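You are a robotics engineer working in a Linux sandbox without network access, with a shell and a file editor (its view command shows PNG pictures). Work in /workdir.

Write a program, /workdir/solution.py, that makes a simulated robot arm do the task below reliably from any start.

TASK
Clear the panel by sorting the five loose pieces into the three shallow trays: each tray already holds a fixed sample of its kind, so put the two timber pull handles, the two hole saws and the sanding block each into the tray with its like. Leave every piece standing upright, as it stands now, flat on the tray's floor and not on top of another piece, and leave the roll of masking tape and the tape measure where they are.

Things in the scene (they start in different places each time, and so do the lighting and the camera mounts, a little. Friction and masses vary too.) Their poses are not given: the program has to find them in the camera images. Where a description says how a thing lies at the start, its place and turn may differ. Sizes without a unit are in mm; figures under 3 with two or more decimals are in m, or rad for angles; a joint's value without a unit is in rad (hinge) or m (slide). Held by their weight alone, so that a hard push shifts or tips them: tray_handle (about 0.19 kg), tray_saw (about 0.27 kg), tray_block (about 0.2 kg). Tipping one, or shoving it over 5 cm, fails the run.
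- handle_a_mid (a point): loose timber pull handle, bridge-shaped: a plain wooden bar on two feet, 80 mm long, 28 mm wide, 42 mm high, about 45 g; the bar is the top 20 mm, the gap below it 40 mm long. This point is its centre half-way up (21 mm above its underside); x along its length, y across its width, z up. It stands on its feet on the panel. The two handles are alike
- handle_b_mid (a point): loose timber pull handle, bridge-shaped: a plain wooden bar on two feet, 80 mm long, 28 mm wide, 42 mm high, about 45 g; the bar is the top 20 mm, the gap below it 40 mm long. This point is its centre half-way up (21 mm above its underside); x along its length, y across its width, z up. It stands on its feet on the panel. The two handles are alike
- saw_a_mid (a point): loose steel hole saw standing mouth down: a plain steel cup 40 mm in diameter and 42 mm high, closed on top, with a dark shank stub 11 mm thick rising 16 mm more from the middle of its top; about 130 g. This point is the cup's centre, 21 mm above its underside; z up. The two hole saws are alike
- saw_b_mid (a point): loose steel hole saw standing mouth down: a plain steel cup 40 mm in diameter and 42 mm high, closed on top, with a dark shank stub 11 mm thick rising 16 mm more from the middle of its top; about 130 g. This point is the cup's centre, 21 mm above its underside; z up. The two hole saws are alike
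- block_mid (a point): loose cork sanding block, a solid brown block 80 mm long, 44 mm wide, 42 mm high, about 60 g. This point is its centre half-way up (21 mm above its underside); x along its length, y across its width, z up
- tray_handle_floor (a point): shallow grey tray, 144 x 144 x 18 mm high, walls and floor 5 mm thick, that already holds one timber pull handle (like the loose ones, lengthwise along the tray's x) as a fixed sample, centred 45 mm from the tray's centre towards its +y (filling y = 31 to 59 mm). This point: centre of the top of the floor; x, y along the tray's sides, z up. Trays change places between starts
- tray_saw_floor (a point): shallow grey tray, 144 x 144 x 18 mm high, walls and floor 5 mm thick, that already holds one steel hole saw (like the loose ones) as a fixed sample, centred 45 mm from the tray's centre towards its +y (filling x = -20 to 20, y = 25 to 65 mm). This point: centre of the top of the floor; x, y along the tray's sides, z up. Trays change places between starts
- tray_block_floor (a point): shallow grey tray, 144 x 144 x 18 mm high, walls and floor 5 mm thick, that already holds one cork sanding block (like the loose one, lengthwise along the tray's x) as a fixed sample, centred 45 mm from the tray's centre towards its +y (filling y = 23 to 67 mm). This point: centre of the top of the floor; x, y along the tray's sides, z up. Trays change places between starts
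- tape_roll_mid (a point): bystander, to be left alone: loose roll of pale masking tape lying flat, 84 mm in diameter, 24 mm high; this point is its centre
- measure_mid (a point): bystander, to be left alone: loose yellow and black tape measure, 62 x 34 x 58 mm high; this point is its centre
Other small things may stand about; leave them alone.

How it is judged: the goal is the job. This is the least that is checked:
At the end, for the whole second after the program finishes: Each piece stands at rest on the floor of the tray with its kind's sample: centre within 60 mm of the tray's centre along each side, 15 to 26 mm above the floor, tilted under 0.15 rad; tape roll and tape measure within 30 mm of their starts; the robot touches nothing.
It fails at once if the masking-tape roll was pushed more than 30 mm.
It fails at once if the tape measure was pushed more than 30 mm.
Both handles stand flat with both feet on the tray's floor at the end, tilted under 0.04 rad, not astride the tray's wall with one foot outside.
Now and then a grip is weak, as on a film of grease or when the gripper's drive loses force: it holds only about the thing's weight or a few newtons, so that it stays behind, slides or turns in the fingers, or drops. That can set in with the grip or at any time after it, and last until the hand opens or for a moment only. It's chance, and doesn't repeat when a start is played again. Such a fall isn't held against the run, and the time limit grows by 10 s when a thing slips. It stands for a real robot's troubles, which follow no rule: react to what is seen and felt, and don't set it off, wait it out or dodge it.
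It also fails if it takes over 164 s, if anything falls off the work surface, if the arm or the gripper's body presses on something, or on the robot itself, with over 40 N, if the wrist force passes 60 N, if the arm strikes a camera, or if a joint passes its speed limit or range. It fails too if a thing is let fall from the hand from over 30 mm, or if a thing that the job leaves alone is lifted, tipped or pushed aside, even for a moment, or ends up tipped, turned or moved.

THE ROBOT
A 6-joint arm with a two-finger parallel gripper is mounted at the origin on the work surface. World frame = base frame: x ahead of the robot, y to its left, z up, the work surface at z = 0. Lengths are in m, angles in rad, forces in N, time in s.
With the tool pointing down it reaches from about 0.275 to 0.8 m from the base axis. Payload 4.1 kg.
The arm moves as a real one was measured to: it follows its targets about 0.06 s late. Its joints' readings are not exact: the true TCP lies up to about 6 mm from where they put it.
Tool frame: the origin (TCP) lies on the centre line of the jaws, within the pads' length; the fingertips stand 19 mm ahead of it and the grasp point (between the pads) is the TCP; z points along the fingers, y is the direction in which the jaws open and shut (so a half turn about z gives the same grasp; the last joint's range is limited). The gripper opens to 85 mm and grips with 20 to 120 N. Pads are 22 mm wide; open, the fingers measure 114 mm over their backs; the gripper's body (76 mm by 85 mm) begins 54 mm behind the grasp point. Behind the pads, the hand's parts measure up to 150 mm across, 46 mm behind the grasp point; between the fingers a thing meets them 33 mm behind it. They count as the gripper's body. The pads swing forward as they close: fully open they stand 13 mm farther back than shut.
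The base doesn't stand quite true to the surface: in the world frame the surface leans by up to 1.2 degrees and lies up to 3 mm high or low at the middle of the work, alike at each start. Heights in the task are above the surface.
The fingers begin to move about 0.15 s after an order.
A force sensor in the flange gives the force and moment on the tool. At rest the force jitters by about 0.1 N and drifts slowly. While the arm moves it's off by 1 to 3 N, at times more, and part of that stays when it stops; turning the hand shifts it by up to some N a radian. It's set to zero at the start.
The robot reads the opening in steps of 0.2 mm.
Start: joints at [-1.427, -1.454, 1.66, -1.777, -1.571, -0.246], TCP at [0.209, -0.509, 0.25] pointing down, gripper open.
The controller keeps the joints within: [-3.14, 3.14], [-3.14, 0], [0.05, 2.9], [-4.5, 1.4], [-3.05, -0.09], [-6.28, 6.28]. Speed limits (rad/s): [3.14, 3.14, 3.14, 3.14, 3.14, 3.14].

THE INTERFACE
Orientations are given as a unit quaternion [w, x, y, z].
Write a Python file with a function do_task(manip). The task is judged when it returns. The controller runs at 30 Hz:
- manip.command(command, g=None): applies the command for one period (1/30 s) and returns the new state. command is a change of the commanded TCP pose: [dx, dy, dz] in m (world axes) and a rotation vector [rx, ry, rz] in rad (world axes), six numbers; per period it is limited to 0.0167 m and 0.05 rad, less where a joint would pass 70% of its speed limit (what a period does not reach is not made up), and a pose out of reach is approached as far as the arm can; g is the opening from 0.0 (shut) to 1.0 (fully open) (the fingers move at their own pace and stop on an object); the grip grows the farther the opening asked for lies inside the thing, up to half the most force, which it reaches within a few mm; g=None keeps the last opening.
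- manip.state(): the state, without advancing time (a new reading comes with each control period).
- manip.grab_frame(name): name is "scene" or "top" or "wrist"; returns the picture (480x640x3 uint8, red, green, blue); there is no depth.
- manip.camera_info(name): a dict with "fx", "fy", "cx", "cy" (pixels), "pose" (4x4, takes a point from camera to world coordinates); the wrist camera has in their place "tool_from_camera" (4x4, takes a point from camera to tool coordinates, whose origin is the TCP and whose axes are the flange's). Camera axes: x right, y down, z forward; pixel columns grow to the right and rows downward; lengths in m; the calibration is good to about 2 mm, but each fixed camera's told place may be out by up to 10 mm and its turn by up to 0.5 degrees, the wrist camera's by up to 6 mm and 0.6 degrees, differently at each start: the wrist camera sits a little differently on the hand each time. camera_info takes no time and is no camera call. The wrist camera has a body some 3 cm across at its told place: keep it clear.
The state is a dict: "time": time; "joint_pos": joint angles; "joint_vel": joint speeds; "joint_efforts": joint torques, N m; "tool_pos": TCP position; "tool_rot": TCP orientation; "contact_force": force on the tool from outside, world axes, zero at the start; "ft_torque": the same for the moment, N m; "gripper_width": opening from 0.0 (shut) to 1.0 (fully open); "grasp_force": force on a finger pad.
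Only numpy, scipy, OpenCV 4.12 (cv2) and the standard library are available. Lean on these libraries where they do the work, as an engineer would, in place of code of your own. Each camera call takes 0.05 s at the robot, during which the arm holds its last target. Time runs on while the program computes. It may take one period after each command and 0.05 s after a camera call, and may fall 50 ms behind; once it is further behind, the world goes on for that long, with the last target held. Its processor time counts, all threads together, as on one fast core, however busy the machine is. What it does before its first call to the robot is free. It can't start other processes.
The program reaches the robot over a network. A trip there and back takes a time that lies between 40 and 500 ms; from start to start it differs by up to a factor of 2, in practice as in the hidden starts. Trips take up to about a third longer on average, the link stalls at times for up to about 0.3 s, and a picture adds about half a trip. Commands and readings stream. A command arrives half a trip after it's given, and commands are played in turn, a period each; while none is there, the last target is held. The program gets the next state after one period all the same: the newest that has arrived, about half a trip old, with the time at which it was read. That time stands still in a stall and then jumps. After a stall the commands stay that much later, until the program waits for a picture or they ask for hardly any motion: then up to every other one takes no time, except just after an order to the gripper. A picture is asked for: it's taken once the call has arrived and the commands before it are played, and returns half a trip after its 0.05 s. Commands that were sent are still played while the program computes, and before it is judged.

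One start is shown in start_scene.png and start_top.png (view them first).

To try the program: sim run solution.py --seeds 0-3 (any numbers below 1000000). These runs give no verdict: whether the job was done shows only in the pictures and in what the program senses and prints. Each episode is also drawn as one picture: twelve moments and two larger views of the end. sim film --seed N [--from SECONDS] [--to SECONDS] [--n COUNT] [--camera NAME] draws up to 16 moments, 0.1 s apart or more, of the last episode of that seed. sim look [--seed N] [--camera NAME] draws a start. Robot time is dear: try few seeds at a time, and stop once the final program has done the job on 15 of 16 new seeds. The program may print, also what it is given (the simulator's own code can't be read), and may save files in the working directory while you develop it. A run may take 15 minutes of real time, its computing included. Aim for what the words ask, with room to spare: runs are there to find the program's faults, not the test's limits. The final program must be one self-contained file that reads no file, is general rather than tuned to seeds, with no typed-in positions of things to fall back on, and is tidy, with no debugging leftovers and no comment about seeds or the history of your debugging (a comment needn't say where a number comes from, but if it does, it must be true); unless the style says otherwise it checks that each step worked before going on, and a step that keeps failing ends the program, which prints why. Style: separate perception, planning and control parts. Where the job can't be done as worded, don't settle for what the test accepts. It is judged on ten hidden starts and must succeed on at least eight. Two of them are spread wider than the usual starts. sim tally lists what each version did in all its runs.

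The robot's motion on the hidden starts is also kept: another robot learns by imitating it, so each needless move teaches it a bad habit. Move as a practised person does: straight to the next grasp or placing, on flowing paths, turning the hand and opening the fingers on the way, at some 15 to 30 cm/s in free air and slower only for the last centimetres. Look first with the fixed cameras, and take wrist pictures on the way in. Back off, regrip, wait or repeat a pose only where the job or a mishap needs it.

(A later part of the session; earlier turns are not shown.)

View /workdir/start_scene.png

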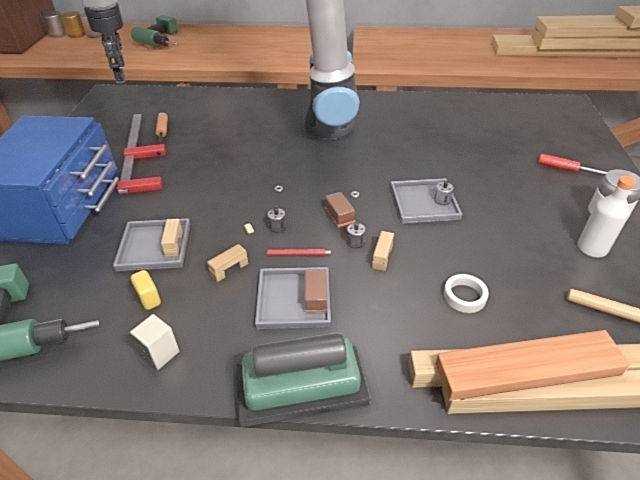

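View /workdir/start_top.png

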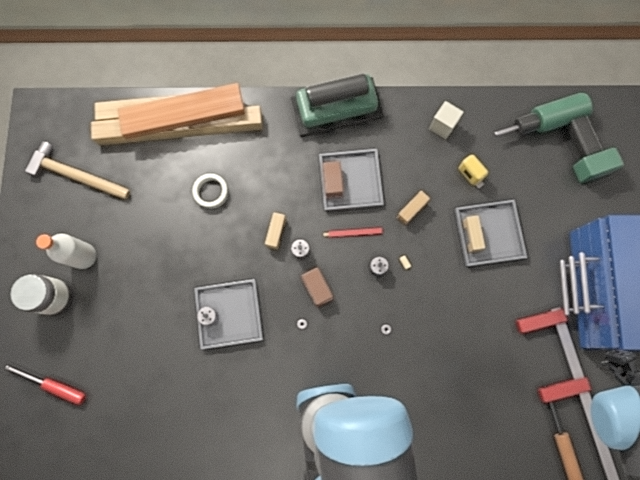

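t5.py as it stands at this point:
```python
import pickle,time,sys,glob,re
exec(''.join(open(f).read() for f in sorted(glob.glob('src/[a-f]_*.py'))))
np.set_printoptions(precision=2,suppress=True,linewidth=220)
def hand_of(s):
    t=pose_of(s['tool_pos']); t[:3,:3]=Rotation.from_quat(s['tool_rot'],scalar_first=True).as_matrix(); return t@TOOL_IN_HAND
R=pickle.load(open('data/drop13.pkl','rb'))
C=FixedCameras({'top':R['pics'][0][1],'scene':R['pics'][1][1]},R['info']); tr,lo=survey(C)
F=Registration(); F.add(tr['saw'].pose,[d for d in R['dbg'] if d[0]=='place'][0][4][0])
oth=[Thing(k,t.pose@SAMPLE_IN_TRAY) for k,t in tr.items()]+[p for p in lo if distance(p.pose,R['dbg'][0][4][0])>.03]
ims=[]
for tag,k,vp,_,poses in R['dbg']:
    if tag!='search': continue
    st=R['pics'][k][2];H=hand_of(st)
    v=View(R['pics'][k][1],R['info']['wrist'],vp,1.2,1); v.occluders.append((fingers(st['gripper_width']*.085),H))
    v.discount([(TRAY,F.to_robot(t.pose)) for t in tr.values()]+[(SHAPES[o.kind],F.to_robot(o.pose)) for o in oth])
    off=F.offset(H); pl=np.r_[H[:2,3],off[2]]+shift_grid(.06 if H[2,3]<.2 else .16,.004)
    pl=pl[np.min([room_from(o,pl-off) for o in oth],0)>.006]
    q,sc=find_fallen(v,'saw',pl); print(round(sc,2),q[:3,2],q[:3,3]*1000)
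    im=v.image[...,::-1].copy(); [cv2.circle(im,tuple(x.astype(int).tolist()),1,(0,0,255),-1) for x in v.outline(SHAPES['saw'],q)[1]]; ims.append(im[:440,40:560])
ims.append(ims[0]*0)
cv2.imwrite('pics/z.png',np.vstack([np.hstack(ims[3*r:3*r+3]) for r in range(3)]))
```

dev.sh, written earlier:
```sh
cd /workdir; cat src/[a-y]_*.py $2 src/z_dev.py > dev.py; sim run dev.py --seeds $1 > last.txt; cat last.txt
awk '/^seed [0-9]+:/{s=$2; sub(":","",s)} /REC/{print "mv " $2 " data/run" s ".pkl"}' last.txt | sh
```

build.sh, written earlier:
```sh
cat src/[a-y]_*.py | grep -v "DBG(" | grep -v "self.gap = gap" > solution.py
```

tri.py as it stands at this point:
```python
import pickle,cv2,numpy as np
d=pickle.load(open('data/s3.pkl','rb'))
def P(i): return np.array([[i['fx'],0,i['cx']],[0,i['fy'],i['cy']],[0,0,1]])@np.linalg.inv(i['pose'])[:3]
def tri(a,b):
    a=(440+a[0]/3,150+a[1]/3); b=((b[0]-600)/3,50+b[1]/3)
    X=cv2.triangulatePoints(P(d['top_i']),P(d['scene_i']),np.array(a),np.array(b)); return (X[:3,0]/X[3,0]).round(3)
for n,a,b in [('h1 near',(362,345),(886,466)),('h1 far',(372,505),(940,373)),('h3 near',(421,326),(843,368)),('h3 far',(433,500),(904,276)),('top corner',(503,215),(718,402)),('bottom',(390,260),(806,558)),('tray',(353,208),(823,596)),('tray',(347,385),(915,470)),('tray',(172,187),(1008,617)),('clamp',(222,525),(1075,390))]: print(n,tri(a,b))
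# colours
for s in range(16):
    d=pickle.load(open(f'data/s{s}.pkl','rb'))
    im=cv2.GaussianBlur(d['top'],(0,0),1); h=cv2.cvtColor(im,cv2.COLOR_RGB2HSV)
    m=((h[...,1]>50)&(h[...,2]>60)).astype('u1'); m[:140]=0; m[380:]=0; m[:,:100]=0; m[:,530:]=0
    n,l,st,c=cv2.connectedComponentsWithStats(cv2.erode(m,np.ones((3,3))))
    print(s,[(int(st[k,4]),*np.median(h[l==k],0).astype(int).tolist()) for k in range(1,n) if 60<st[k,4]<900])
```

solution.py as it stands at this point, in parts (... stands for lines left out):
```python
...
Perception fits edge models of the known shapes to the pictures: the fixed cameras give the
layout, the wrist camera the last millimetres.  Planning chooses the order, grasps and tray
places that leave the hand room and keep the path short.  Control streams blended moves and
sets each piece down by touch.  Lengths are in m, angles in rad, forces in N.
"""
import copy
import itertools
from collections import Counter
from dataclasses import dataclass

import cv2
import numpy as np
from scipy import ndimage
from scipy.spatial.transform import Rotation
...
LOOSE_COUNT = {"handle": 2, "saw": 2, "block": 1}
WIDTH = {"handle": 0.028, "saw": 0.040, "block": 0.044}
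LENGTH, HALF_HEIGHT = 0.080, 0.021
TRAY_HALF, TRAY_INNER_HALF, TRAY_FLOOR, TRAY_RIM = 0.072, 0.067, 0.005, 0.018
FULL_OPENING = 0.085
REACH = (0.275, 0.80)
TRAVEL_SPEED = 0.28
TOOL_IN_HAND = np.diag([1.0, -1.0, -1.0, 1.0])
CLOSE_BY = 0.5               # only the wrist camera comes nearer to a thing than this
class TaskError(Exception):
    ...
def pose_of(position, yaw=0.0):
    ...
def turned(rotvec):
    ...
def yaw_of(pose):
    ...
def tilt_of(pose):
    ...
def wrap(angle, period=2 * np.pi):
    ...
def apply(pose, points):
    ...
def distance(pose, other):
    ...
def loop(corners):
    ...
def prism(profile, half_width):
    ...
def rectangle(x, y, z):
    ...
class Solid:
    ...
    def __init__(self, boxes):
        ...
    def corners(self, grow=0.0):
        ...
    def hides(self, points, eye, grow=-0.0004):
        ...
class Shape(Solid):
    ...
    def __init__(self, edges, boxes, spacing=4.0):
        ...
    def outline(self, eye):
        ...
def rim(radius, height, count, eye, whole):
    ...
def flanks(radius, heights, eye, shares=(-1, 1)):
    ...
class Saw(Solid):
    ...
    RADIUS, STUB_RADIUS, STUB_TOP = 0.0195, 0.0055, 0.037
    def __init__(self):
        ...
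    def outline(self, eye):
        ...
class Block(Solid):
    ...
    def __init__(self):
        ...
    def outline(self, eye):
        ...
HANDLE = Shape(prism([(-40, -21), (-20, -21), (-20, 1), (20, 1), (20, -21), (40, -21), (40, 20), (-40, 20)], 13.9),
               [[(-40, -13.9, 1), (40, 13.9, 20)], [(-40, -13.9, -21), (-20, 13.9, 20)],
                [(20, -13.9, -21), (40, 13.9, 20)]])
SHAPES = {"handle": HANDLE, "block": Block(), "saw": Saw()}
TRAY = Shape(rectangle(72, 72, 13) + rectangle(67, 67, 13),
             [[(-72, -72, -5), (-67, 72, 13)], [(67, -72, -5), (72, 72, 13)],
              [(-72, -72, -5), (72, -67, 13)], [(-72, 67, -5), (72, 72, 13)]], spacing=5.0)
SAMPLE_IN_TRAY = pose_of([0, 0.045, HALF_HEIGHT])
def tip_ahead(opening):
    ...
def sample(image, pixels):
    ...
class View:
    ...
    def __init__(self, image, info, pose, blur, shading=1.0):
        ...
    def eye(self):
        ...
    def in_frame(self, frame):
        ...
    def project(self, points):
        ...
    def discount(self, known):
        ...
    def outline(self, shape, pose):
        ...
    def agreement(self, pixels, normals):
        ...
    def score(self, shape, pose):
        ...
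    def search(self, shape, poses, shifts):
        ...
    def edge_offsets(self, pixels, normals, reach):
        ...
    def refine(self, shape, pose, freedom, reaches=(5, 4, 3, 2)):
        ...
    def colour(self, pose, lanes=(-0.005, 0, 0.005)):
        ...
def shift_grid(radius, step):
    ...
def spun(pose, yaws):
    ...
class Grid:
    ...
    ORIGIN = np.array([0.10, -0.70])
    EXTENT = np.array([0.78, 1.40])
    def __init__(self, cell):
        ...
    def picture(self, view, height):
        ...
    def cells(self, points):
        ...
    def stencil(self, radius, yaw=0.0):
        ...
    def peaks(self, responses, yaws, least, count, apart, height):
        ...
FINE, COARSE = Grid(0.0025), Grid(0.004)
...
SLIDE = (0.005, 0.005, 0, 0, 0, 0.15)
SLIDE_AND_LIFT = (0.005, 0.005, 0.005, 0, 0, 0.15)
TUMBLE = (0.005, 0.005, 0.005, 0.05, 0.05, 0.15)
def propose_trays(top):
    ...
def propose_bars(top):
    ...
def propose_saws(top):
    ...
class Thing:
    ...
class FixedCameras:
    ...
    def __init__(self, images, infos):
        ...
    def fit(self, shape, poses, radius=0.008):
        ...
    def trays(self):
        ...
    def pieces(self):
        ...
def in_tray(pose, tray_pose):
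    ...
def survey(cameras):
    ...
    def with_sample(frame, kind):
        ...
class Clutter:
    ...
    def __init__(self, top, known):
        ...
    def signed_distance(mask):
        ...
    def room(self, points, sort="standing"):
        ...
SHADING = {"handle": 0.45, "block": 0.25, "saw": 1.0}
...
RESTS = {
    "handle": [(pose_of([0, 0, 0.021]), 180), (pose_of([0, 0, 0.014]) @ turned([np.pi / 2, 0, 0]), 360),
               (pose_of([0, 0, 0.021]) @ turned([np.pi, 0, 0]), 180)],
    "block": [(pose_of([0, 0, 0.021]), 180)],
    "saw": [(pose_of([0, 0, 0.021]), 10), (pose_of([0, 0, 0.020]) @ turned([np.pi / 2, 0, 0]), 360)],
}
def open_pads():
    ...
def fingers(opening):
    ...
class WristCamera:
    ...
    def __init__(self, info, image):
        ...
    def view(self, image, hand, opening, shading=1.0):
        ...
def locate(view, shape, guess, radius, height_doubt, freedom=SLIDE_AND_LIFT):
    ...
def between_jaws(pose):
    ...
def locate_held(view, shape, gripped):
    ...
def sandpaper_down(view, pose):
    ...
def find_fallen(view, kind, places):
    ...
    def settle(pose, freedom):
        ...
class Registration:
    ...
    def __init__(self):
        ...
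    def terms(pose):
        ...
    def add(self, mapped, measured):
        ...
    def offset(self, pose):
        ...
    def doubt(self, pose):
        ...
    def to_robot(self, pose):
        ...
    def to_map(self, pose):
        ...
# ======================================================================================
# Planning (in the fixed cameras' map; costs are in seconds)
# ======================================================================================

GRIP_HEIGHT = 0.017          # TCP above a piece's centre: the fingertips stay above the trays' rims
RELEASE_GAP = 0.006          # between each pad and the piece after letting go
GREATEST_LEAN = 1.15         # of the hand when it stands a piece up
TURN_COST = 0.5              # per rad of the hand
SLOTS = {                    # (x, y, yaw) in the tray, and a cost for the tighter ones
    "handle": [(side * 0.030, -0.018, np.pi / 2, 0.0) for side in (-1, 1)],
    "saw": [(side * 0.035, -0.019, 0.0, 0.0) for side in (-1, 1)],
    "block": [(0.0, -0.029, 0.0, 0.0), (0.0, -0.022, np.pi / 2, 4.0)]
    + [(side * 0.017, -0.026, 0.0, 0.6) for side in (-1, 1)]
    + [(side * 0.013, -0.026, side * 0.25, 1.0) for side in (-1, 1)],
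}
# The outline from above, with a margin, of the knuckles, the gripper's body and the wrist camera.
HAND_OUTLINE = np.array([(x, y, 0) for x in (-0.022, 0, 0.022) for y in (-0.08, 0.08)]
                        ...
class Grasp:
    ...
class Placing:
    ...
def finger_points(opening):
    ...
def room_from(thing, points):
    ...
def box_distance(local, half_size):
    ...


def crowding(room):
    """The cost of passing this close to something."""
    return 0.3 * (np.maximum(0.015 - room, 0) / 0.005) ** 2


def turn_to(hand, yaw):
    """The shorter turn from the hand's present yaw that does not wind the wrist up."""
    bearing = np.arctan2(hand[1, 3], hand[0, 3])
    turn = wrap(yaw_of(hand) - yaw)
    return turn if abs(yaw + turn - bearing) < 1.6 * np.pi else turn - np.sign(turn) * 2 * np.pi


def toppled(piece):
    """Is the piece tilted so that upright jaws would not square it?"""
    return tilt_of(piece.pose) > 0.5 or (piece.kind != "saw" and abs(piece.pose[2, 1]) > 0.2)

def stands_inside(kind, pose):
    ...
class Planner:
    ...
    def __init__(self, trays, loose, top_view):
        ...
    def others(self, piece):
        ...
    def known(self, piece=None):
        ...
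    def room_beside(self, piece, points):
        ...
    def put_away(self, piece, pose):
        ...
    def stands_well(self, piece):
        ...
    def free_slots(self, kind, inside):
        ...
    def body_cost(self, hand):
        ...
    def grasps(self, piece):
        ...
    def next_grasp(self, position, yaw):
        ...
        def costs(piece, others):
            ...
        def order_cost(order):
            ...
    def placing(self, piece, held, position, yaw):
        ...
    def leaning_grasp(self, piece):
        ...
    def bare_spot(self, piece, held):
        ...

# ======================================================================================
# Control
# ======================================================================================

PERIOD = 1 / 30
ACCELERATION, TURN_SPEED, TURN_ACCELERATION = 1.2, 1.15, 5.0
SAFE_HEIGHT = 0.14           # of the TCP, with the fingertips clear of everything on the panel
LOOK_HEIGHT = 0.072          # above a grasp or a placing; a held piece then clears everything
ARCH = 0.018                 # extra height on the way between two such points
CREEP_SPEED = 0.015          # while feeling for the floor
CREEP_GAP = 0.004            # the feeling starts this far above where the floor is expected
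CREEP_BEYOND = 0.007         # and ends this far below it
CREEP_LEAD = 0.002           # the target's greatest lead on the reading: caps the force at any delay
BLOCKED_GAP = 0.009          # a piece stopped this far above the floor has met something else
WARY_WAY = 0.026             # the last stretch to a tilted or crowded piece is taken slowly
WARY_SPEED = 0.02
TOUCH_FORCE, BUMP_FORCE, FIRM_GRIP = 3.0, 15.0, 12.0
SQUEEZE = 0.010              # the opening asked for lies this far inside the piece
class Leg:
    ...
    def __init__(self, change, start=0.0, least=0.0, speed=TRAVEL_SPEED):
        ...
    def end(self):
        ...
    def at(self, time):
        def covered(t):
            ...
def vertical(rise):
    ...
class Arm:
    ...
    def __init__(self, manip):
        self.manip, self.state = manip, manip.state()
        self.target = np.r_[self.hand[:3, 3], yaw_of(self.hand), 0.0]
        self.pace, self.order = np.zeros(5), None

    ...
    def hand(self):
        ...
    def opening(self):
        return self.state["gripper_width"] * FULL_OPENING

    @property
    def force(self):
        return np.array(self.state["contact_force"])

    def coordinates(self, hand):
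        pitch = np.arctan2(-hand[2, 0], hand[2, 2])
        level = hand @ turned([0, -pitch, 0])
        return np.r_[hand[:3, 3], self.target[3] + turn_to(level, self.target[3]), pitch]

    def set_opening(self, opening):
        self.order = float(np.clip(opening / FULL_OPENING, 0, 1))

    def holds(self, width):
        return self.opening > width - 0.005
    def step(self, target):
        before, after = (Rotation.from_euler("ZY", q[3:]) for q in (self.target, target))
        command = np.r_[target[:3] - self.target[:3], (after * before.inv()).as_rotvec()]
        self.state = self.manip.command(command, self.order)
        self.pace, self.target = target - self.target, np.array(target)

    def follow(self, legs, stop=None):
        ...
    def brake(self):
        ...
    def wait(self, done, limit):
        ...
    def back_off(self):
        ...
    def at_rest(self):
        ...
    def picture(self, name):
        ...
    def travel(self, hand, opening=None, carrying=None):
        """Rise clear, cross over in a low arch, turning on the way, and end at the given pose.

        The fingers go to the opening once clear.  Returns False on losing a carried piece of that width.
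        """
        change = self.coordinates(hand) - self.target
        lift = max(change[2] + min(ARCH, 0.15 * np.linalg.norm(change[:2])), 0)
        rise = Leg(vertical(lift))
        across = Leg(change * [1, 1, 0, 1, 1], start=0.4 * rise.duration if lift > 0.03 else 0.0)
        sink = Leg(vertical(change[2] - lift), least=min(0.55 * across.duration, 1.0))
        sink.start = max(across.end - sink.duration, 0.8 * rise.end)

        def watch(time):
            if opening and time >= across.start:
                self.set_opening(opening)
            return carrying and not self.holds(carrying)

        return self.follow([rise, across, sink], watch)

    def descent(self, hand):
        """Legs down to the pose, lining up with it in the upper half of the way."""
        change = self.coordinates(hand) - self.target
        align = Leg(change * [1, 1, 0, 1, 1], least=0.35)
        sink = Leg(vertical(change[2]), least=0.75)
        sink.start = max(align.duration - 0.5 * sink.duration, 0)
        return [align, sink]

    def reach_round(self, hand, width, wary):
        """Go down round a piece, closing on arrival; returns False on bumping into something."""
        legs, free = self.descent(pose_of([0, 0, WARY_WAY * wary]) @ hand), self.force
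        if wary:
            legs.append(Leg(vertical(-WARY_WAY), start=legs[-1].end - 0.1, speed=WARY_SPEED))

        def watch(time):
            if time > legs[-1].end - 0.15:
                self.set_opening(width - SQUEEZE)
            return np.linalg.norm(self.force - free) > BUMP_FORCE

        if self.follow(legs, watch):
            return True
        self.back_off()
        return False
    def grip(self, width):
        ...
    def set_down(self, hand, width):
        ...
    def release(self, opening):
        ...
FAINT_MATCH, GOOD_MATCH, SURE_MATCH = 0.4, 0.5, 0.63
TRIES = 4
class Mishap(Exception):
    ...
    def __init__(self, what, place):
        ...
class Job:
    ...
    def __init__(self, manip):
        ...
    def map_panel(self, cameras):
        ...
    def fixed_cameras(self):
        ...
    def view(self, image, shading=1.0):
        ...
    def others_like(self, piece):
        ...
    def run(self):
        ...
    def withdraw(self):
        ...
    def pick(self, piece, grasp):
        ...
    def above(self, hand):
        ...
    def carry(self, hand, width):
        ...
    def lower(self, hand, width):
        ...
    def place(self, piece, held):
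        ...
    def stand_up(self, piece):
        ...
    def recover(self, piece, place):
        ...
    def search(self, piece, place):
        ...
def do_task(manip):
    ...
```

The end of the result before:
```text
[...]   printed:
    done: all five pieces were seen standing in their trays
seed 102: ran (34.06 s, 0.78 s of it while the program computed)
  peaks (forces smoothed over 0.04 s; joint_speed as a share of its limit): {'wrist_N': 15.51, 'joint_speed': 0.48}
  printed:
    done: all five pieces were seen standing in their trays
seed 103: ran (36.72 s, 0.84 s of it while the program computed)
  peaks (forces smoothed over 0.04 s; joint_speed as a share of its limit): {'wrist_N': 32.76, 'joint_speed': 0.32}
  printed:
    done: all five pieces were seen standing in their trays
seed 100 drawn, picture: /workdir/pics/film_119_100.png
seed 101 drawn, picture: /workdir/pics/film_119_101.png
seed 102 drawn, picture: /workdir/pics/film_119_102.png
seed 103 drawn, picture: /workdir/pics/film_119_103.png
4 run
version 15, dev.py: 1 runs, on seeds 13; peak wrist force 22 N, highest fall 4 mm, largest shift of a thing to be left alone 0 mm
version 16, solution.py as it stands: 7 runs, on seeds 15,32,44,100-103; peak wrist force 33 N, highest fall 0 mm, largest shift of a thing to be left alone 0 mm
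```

```bash
cd /workdir && cat > ends.py <<'EOF'
import sys,glob,cv2,numpy as np,os
rows=[]
for s in sys.argv[1:]:
    f=max(glob.glob(f'pics/film_*_{s}.png'),key=os.path.getmtime); im=cv2.imread(f)
    a=cv2.resize(im[:225,:300],(600,450),interpolation=cv2.INTER_CUBIC); b=cv2.resize(im[450:675,900:],(600,450),interpolation=cv2.INTER_CUBIC)
    r=np.hstack([a[60:400],b[60:400],im[735:1075,600:]]); cv2.putText(r,s,(5,330),0,1,(0,255,255),2); rows.append(r)
cv2.imwrite('pics/ends.png',np.vstack(rows))
EOF
python3 ends.py 100 101 102 103
```

View /workdir/pics/ends.png

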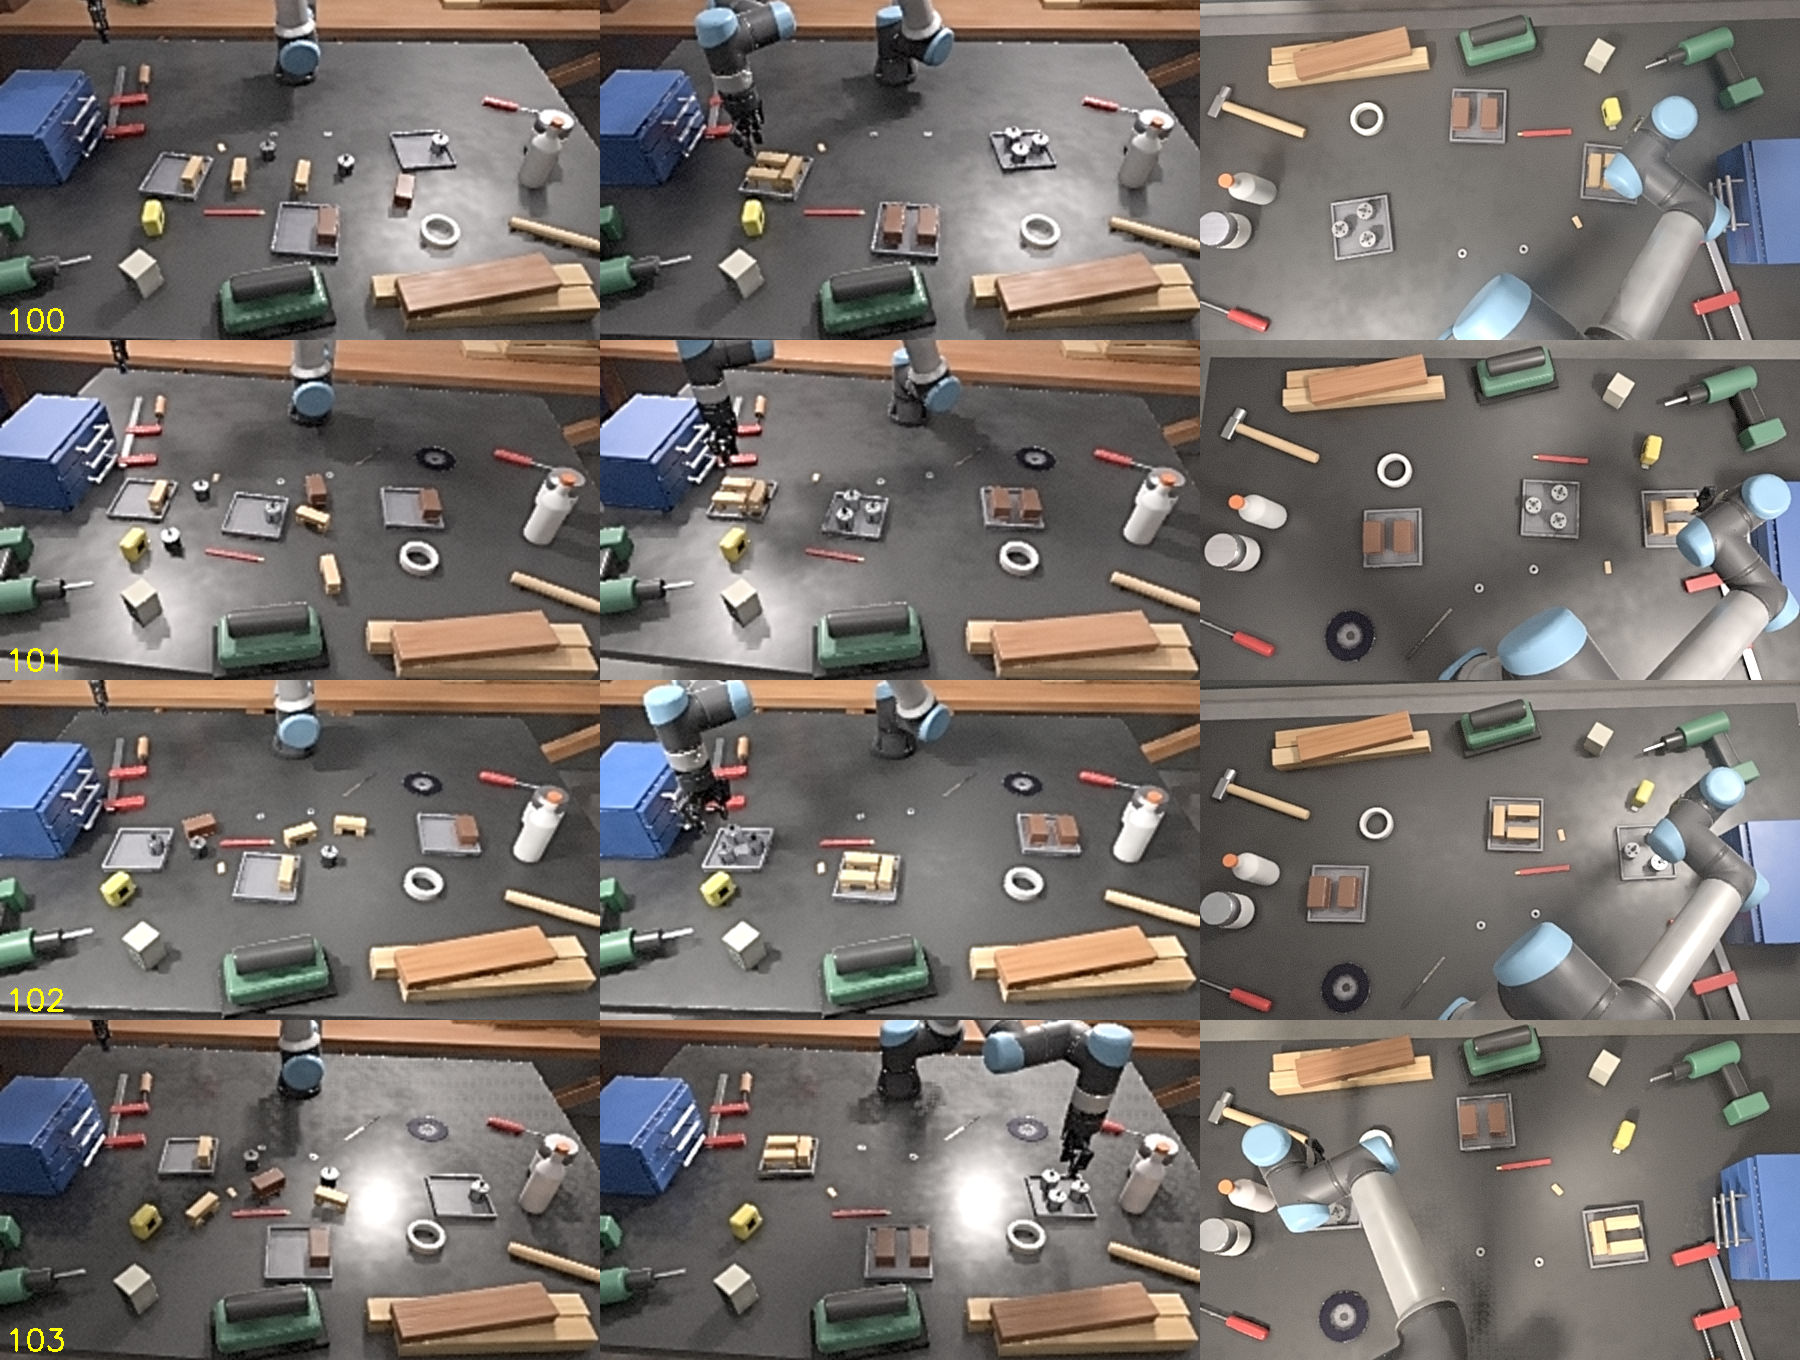

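```bash
cd /workdir && sim run solution.py --seeds 104-107 | grep -v drawn; sim tally | tail -1; python3 ends.py 104 105 106 107
```

View /workdir/pics/ends.png

```text
seed 104: ran (35.48 s, 0.58 s of it while the program computed)
  peaks (forces smoothed over 0.04 s; joint_speed as a share of its limit): {'wrist_N': 23.99, 'joint_speed': 0.39}
  printed:
    done: all five pieces were seen standing in their trays
seed 105: stopped at 34.63 s: the arm or the gripper's body pressed on something with over 40 N (34.63 s, 0.57 s of it while the program computed)
  peaks (forces smoothed over 0.04 s; joint_speed as a share of its limit): {'wrist_N': 101.59, 'joint_speed': 0.5}
seed 106: ran (35.27 s, 0.31 s of it while the program computed)
  peaks (forces smoothed over 0.04 s; joint_speed as a share of its limit): {'wrist_N': 17.57, 'joint_speed': 0.5}
  printed:
    done: all five pieces were seen standing in their trays
seed 107: ran (36.2 s, 0.82 s of it while the program computed)
  peaks (forces smoothed over 0.04 s; joint_speed as a share of its limit): {'wrist_N': 13.36, 'joint_speed': 0.42}
  printed:
    done: all five pieces were seen standing in their trays
4 run
version 16, solution.py as it stands: 11 runs, on seeds 15,32,44,100-107; peak wrist force 102 N, highest fall 0 mm, largest shift of a thing to be left alone 0 mm
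```

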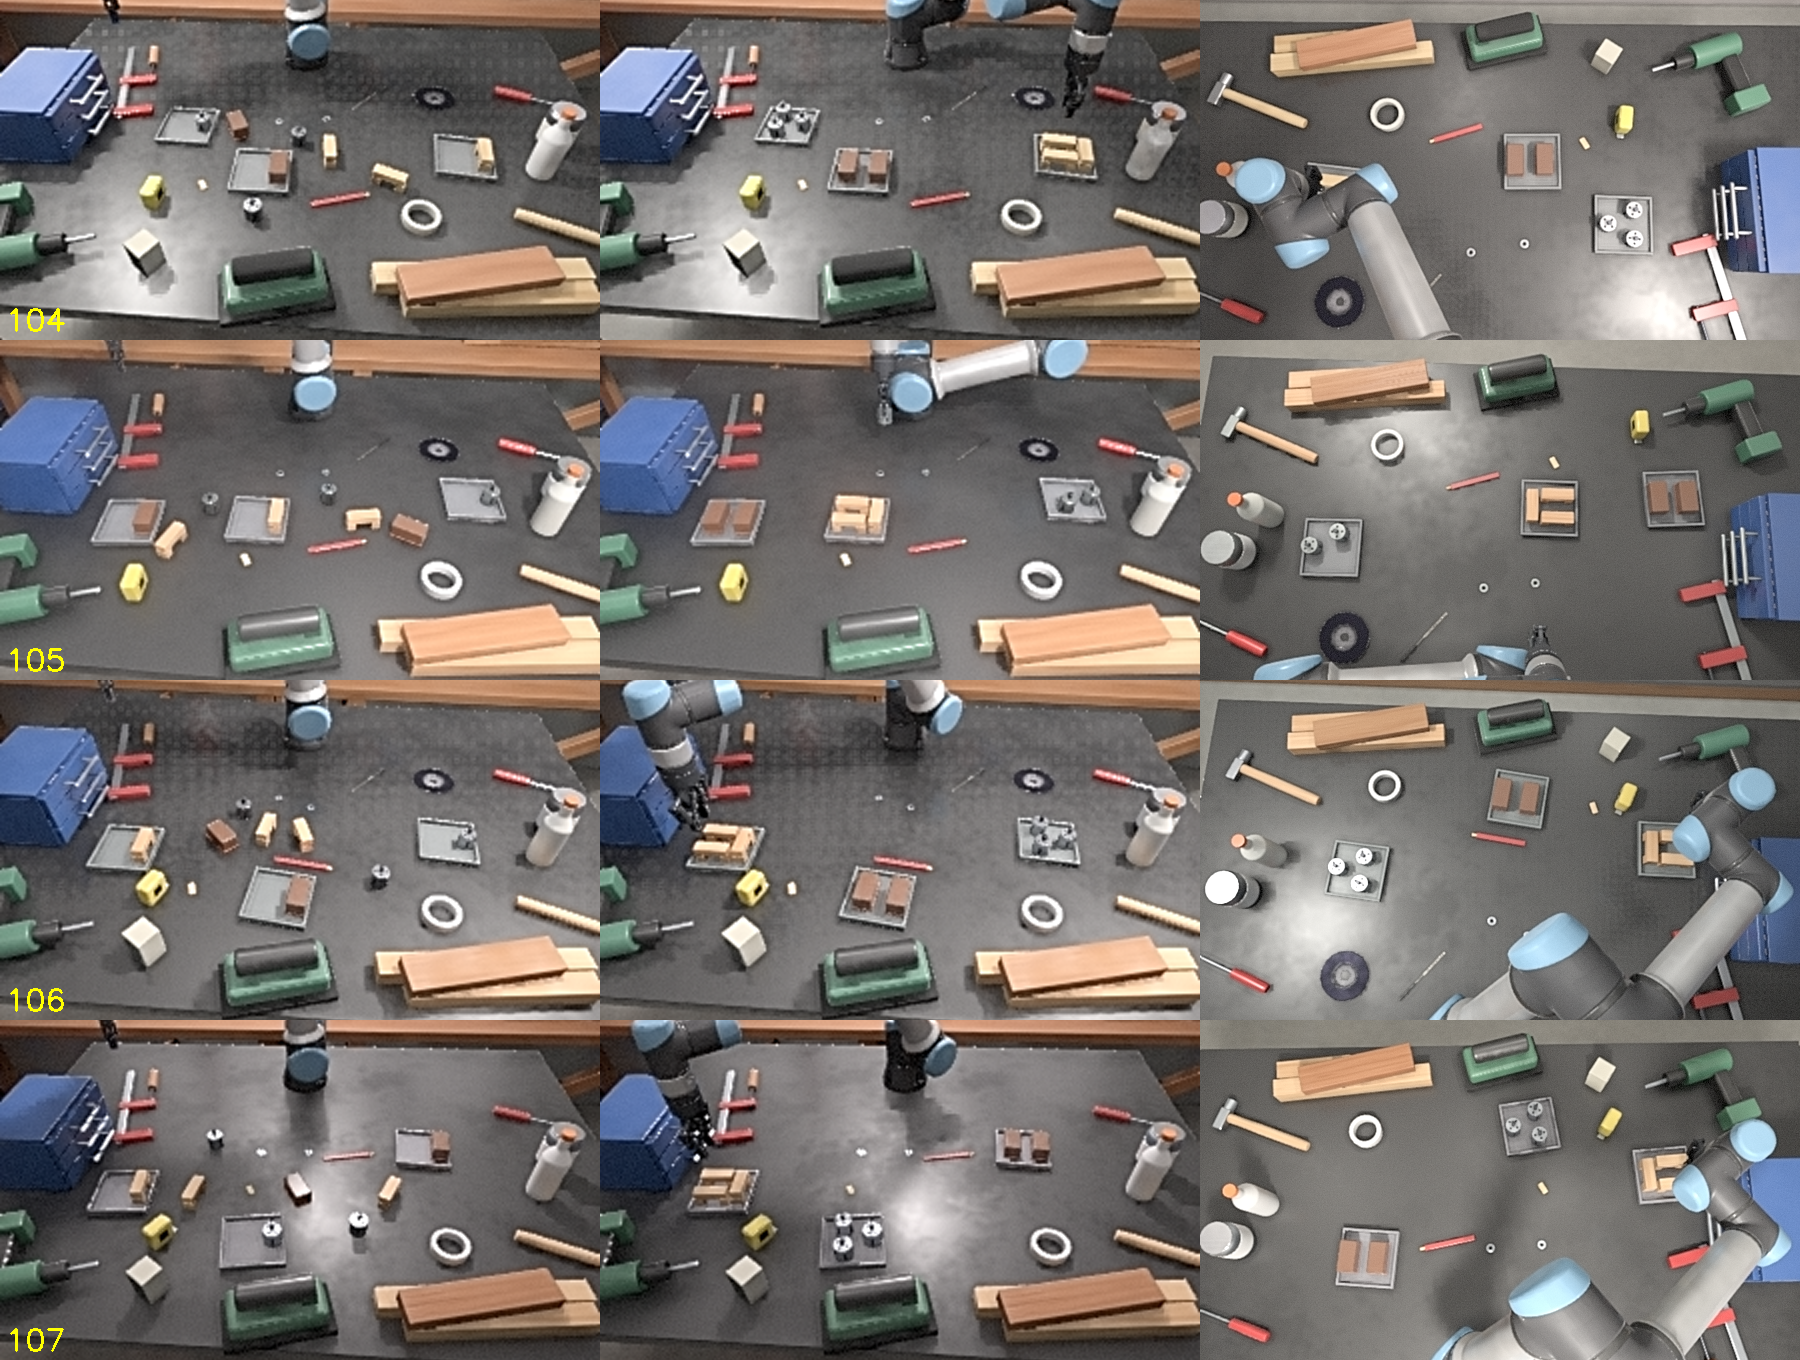

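```bash
cd /workdir && sim film --seed 105 --from 26 --to 34.6 --n 16
```

```text
picture: /workdir/pics/part_1_105.png
```

View /workdir/pics/part_1_105.png

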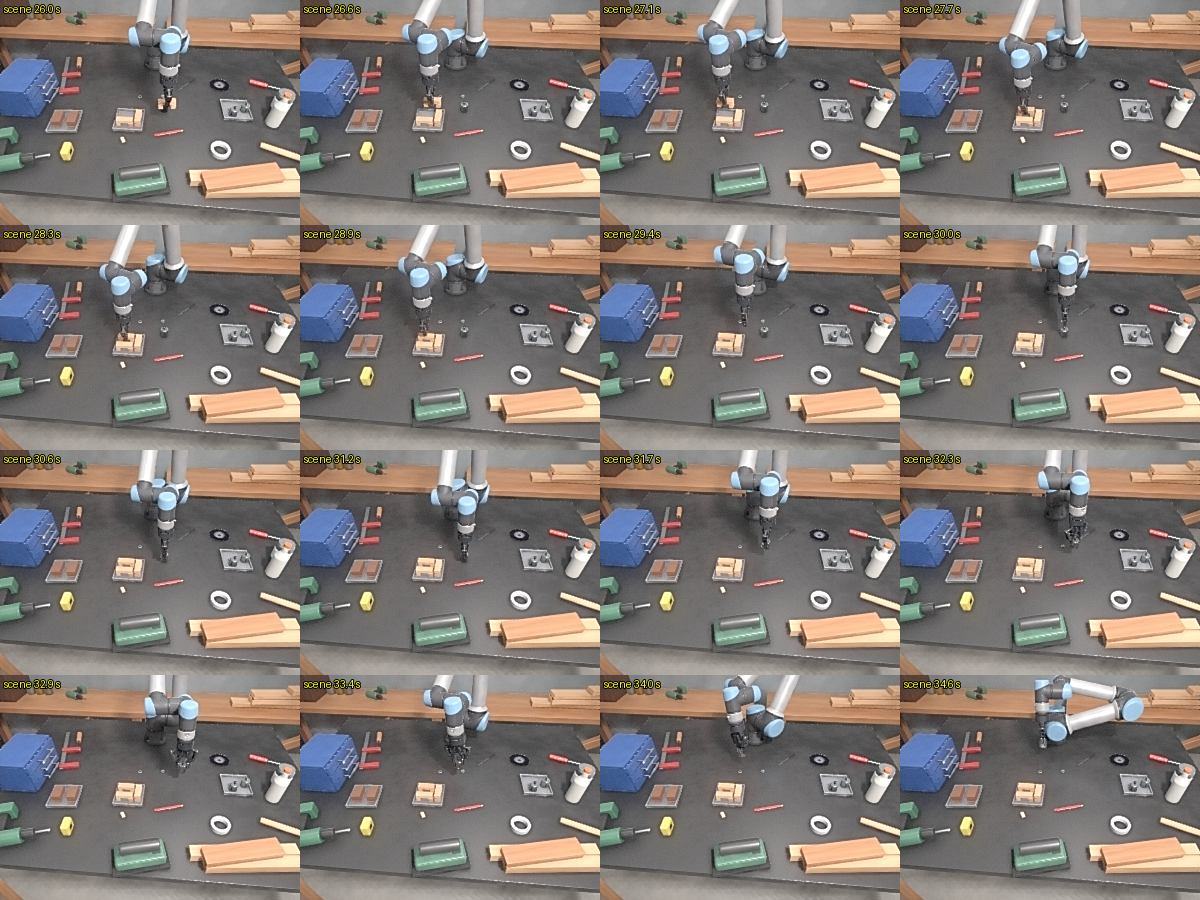

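```bash
cd /workdir && cat src/z_dev.py tr.py; sh dev.sh 105 | cut -c1-200
```

```text

import pickle, time as _t
np.set_printoptions(precision=2, suppress=True, linewidth=200)
_R = dict(log=[], pics=[], dbg=[])
def DBG(tag, view, fits, *a):
    print('%5.1f' % _R['m'].state()['time'], tag, *[round(float(x), 2) if isinstance(x, (float, np.floating)) else x for x in a])
    _R['dbg'].append((tag, len(_R['pics']) - 1, view.pose, [view.outline(s, p)[1] for s, p in fits], [p for s, p in fits]))
class _Rec:
    def __init__(s, m): s.m = m
    def state(s): return s.m.state()
    def camera_info(s, n): return s.m.camera_info(n)
    def command(s, c, g=None):
        st = s.m.command(c, g); _R['log'].append((np.array(c), g, st)); return st
    def grab_frame(s, n):
        im = s.m.grab_frame(n); _R['pics'].append((n, im, s.m.state())); return im
_do = do_task
def do_task(m):
    _R['m'] = m
    try: _do(_Rec(m))
    finally:
        _R['info'] = {n: m.camera_info(n) for n in ('top', 'scene', 'wrist')}; del _R['m']
        name = '/workdir/data/r_%d.pkl' % (int(_R['info']['top']['pose'][0, 3] * 1e8) % 1000000)
        pickle.dump(_R, open(name, 'wb')); print('REC', name)
import pickle,numpy as np,sys
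np.set_printoptions(precision=1,suppress=True,linewidth=200)
R=pickle.load(open(f'data/run{sys.argv[1]}.pkl','rb'))
z=R['log'][0][2]['tool_pos'].copy()
for c,g,s in R['log']:
    z=z+c[:3]
    if float(sys.argv[2])<=s['time']<=float(sys.argv[3]): print('%.2f'%s['time'],'cmd z %.1f'%(z[2]*1000),s['tool_pos']*1000,'g %.0f w %.1f gf %.1f'%((g or 0)*85,s['gripper_width']*85,s['grasp_force']),s['contact_force'],s['ft_torque']*100)
seed 105: stopped at 34.53 s: the arm or the gripper's body pressed on something with over 40 N (34.53 s, 0.41 s of it while the program computed)
  peaks (forces smoothed over 0.04 s; joint_speed as a share of its limit): {'wrist_N': 101.23, 'joint_speed': 0.5}
  printed:
      2.6 pick saw 0.73 [ -8.4  -10.08  -1.44] [ 511.04 -217.86   19.56] 0.0
      6.7 held 0.59 0.62 [-0.22  0.26  0.25] [1.23 0.19 2.01] 0.02
      6.8 place saw 0.97 [-10.06  -0.04  -6.31] [418.78 455.26  -2.54] 2.38
      8.5 after -2.5 0.62 [ 0.54 -0.48 -0.93]
     10.0 pick block 0.81 [-1.6   0.97 -2.6 ] [557.81 280.78  12.72] 0.0
     14.6 held 0.85 0.86 [-1.17  0.1  -0.34] [-1.4   0.17 -0.9 ] 0.0
     14.7 place block 0.97 [-0.43  0.03  4.44] [ 580.73 -410.21    8.99] 3.44
     16.3 after -1.43 0.87 [ 0.23 -0.01 -2.24]
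     17.6 pick handle 0.94 [0.73 1.15 1.31] [ 640.85 -283.68   22.76] 0.03
     20.7 held 0.85 0.86 [-0.29 -0.18  0.06] [-0.52 -0.06 -0.92] 0.0
     20.7 place handle 0.97 [-0.05 -1.59  0.88] [543.04 -91.41   4.33] 1.33
     22.1 after 0.36 0.86 [0.07 0.81 0.88]
     24.1 pick handle 0.94 [ 1.   -0.04  0.44] [532.36 170.16  16.49] 0.0
     26.9 held 0.81 0.85 [-0.58 -0.07  0.02] [ 4.05 -0.07  3.82] 0.23
     26.9 place handle 0.97 [-0.13 -0.35  0.19] [543.07 -90.44   3.84] 1.22
     28.4 after 0.76 0.86 [0.04 0.51 1.04]
     29.9 pick saw 0.67 [-0.32 -0.67  1.27] [446.31  81.22  18.7 ] 0.0
seed 105 drawn, picture: /workdir/pics/film_124_105.png
1 run
```

```bash
cd /workdir && cat > q6.py <<'EOF'
import pickle,glob,numpy as np
from scipy.spatial.transform import Rotation as R
for f in sorted(glob.glob('data/run*.pkl')):
    L=pickle.load(open(f,'rb'))['log']
    if not L: continue
    q=np.array([s['joint_pos'] for _,_,s in L]); M=R.from_quat([s['tool_rot'] for _,_,s in L],scalar_first=True).as_matrix()
    yaw=np.unwrap(np.arctan2(M[:,1,0],M[:,0,0])); p=np.array([s['tool_pos'] for _,_,s in L]); b=np.arctan2(p[:,1],p[:,0])
    print(f,'yaw0 %.2f'%yaw[0],'q6 %.2f..%.2f'%(q[:,5].min(),q[:,5].max()),'yaw-b %.2f..%.2f'%((yaw-b).min(),(yaw-b).max()),'q6-q1+yaw %.2f..%.2f'%((q[:,5]-q[:,0]+yaw).min(),(q[:,5]-q[:,0]+yaw).max()))
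EOF
python3 q6.py
```

```text
data/run1.pkl yaw0 -1.18 q6 -0.96..2.72 yaw-b -2.97..0.75 q6-q1+yaw -0.00..0.00
data/run10.pkl yaw0 -1.18 q6 -2.41..1.14 yaw-b -1.34..2.19 q6-q1+yaw -0.00..0.00
data/run11.pkl yaw0 -1.18 q6 -0.25..3.02 yaw-b -3.29..-0.00 q6-q1+yaw -0.00..0.00
data/run13.pkl yaw0 -1.18 q6 -4.28..3.35 yaw-b -3.56..4.18 q6-q1+yaw -0.00..0.02
data/run15.pkl yaw0 -1.18 q6 -0.71..0.90 yaw-b -1.20..0.51 q6-q1+yaw -0.00..0.00
data/run17.pkl yaw0 -1.18 q6 -0.94..3.19 yaw-b -3.50..0.73 q6-q1+yaw -0.00..0.00
data/run2.pkl yaw0 -1.18 q6 -0.74..2.10 yaw-b -2.36..0.55 q6-q1+yaw -0.00..0.00
data/run3.pkl yaw0 -1.18 q6 -2.28..1.61 yaw-b -1.92..2.05 q6-q1+yaw -0.00..0.00
data/run4.pkl yaw0 -1.18 q6 -1.01..2.65 yaw-b -2.87..0.82 q6-q1+yaw -0.00..0.00
data/run44.pkl yaw0 -1.18 q6 -0.25..4.47 yaw-b -4.78..0.00 q6-q1+yaw -0.00..0.00
data/run5.pkl yaw0 -1.18 q6 -2.43..0.49 yaw-b -0.82..2.15 q6-q1+yaw -0.00..0.00
data/run54.pkl yaw0 -1.18 q6 -0.25..2.14 yaw-b -2.34..-0.00 q6-q1+yaw -0.00..0.00
data/run55.pkl yaw0 -1.18 q6 -0.25..3.36 yaw-b -3.56..-0.00 q6-q1+yaw -0.00..0.00
data/run6.pkl yaw0 -1.18 q6 -5.18..2.19 yaw-b -1.72..4.63 q6-q1+yaw -0.04..0.37
data/run7.pkl yaw0 -1.18 q6 -2.42..0.44 yaw-b -0.66..2.21 q6-q1+yaw -0.00..0.00
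data/run8.pkl yaw0 -1.18 q6 -0.68..2.95 yaw-b -3.20..0.41 q6-q1+yaw -0.00..0.00
data/run9.pkl yaw0 -1.18 q6 -0.25..1.62 yaw-b -1.93..0.00 q6-q1+yaw -0.00..0.00
data/runx.pkl yaw0 -1.18 q6 -4.28..3.35 yaw-b -3.56..4.18 q6-q1+yaw -0.00..0.02
```

```bash
cd /workdir && python3 - <<'EOF'
def sub(f, a, b):
    s = open(f).read()
    assert s.count(a) == 1, (f, a, s.count(a))
    open(f, 'w').write(s.replace(a, b))
e='src/e_plan.py'
sub(e, '''def turn_to(hand, yaw):
    """The shorter turn from the hand's present yaw that does not wind the wrist up."""
    bearing = np.arctan2(hand[1, 3], hand[0, 3])
    turn = wrap(yaw_of(hand) - yaw)
    return turn if abs(yaw + turn - bearing) < 1.6 * np.pi else turn - np.sign(turn) * 2 * np.pi
''','''def turn_to(hand, yaw, limit=PLANNED_WIND):
    """The shorter turn from the present yaw to a hand pose that winds the wrist no further than the limit."""
    turn = wrap(yaw_of(hand) - yaw)
    wind = yaw + turn - np.arctan2(hand[1, 3], hand[0, 3])
    return turn if abs(wind) < limit else turn - np.sign(wind) * 2 * np.pi
''')
sub(e, '''TURN_COST = 0.5              # per rad of the hand
''','''TURN_COST = 0.5              # per rad of the hand
PLANNED_WIND = 4.5           # the hand's greatest yaw against its bearing from the base
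''')
f='src/f_ctrl.py'
sub(f, '''    def coordinates(self, hand):
        pitch = np.arctan2(-hand[2, 0], hand[2, 2])
        level = hand @ turned([0, -pitch, 0])
        return np.r_[hand[:3, 3], self.target[3] + turn_to(level, self.target[3]), pitch]
''','''    def coordinates(self, hand, wind_limit=np.inf):
        yaw = self.target[3] + turn_to(hand, self.target[3], wind_limit)
        return np.r_[hand[:3, 3], yaw, np.arctan2(-hand[2, 0], hand[2, 2])]
''')
sub(f, '''        change = self.coordinates(hand) - self.target
        lift =''','''        change = self.coordinates(hand, GREATEST_WIND) - self.target
        lift =''')
sub(f, '''SAFE_HEIGHT = 0.14 ''','''GREATEST_WIND = PLANNED_WIND + 0.4   # leaves room for corrections, within the last joint's range
STRAY = 0.04                 # this far from its recent targets, the hand is not following them
SAFE_HEIGHT = 0.14 ''')
sub(f, '''        self.pace, self.order = np.zeros(5), None
''','''        self.pace, self.order, self.trail = np.zeros(5), None, deque(maxlen=90)
''')
sub(f, '''        self.pace, self.target = target - self.target, np.array(target)
''','''        self.pace, self.target = target - self.target, np.array(target)
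        self.trail.append(self.target[:3])
''')
sub(f, '''        def watch(time):
            if opening and''','''        def watch(time):
            if np.linalg.norm(np.array(self.trail) - self.hand[:3, 3], axis=1).min() > STRAY:
                raise TaskError("the arm does not follow its path")
            if opening and''')
sub('src/a_head.py','from collections import Counter','from collections import Counter, deque')
EOF
sh build.sh
cat > t5.py <<'EOF'
import pickle,glob,numpy as np
exec(open('solution.py').read())
# stray distance in recorded runs
for f in sorted(glob.glob('data/run*.pkl')):
    L=pickle.load(open(f,'rb'))['log']
    if not L: continue
    T=L[0][2]['tool_pos']+np.cumsum([c[:3] for c,_,_ in L],0); P=np.array([s['tool_pos'] for _,_,s in L])
    print(f,'%.1f'%(1000*max(np.linalg.norm(T[max(i-89,0):i+1]-P[i],axis=1).min() for i in range(len(L)))),end='; ')
# ideal arm: plan + travel + descent from any wind
class M:
    def __init__(s): s.p=np.array([.209,-.509,.25]); s.yaw=-1.181; s.q6=[]
    def state(s): return dict(tool_pos=s.p.copy(),tool_rot=Rotation.from_matrix((pose_of(s.p,s.yaw)@TOOL_IN_HAND)[:3,:3]).as_quat(scalar_first=True),gripper_width=1)
    def command(s,c,g=None):
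        s.p=s.p+c[:3]; s.yaw+=c[5]; r=np.hypot(*s.p[:2]); s.q6.append((np.arctan2(s.p[1],s.p[0])-np.arcsin(.134/r)-s.yaw,r)); return s.state()
rng=np.random.default_rng(0); W=[];TT=[];RM=[]
for s in range(64):
    d=pickle.load(open(f'data/s{s}.pkl','rb')); C=FixedCameras(d,{n:d[n+'_i'] for n in ('top','scene')}); tr,lo=survey(C); P0=Planner(tr,list(lo),C.top)
    for k in range(3):
        P=copy.copy(P0); P.loose=[Thing(p.kind,p.pose.copy()) for p in lo]; P.placed=[]
        m=M(); m.yaw+=[0,-4.4,4.4][k]; a=Arm(m); a.target[3]=m.yaw
        def go(h):
            y=a.target[3]; e=lambda:pose_of(np.r_[rng.normal(0,.008,2),0])
            a.travel(e()@pose_of([0,0,.072])@h); TT.append((k,abs(a.target[3]-y))); y=a.target[3]; a.follow(a.descent(e()@h@turned([0,0,rng.normal(0,.05)]))); assert abs(a.target[3]-y)<.3
        while P.loose:
            pc,g=P.next_grasp(a.target[:2],a.target[3]); go(g.hand); held=between_jaws(np.linalg.inv(g.hand)@pc.pose)
            pl=P.placing(pc,held,a.target[:2],a.target[3]); go(pl.hand); P.put_away(pc,tr[pc.kind].pose@pl.slot)
        q=np.array(m.q6); W.append((q[:,0].min(),q[:,0].max())); RM.append((q[:,1].min(),q[:,1].max()))
TT=np.array(TT)
print('\nq6',np.min(W),np.max(W),'radius',np.min(RM),np.max(RM),'turns',np.percentile(TT[TT[:,0]==0,1],[50,90,99,100]),TT[:,1].max())
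EOF
OMP_NUM_THREADS=1 python3 t5.py
```

```text
data/run1.pkl 3.9; data/run10.pkl 5.7; data/run11.pkl 4.1; data/run13.pkl 4.3; data/run15.pkl 4.2; data/run17.pkl 4.3; data/run2.pkl 4.6; data/run3.pkl 4.2; data/run4.pkl 4.2; data/run44.pkl 6.4; data/run5.pkl 4.2; data/run54.pkl 4.6; data/run55.pkl 4.2; data/run6.pkl 4.3; data/run7.pkl 4.0; data/run8.pkl 4.6; data/run9.pkl 4.6; data/runx.pkl 4.3; 
q6 -4.815347312770442 4.397747073059678 radius 0.3139823889263124 0.7690302354293016 turns [0.41381594 1.3548807  1.76521613 2.42898277] 4.553720002248069
```

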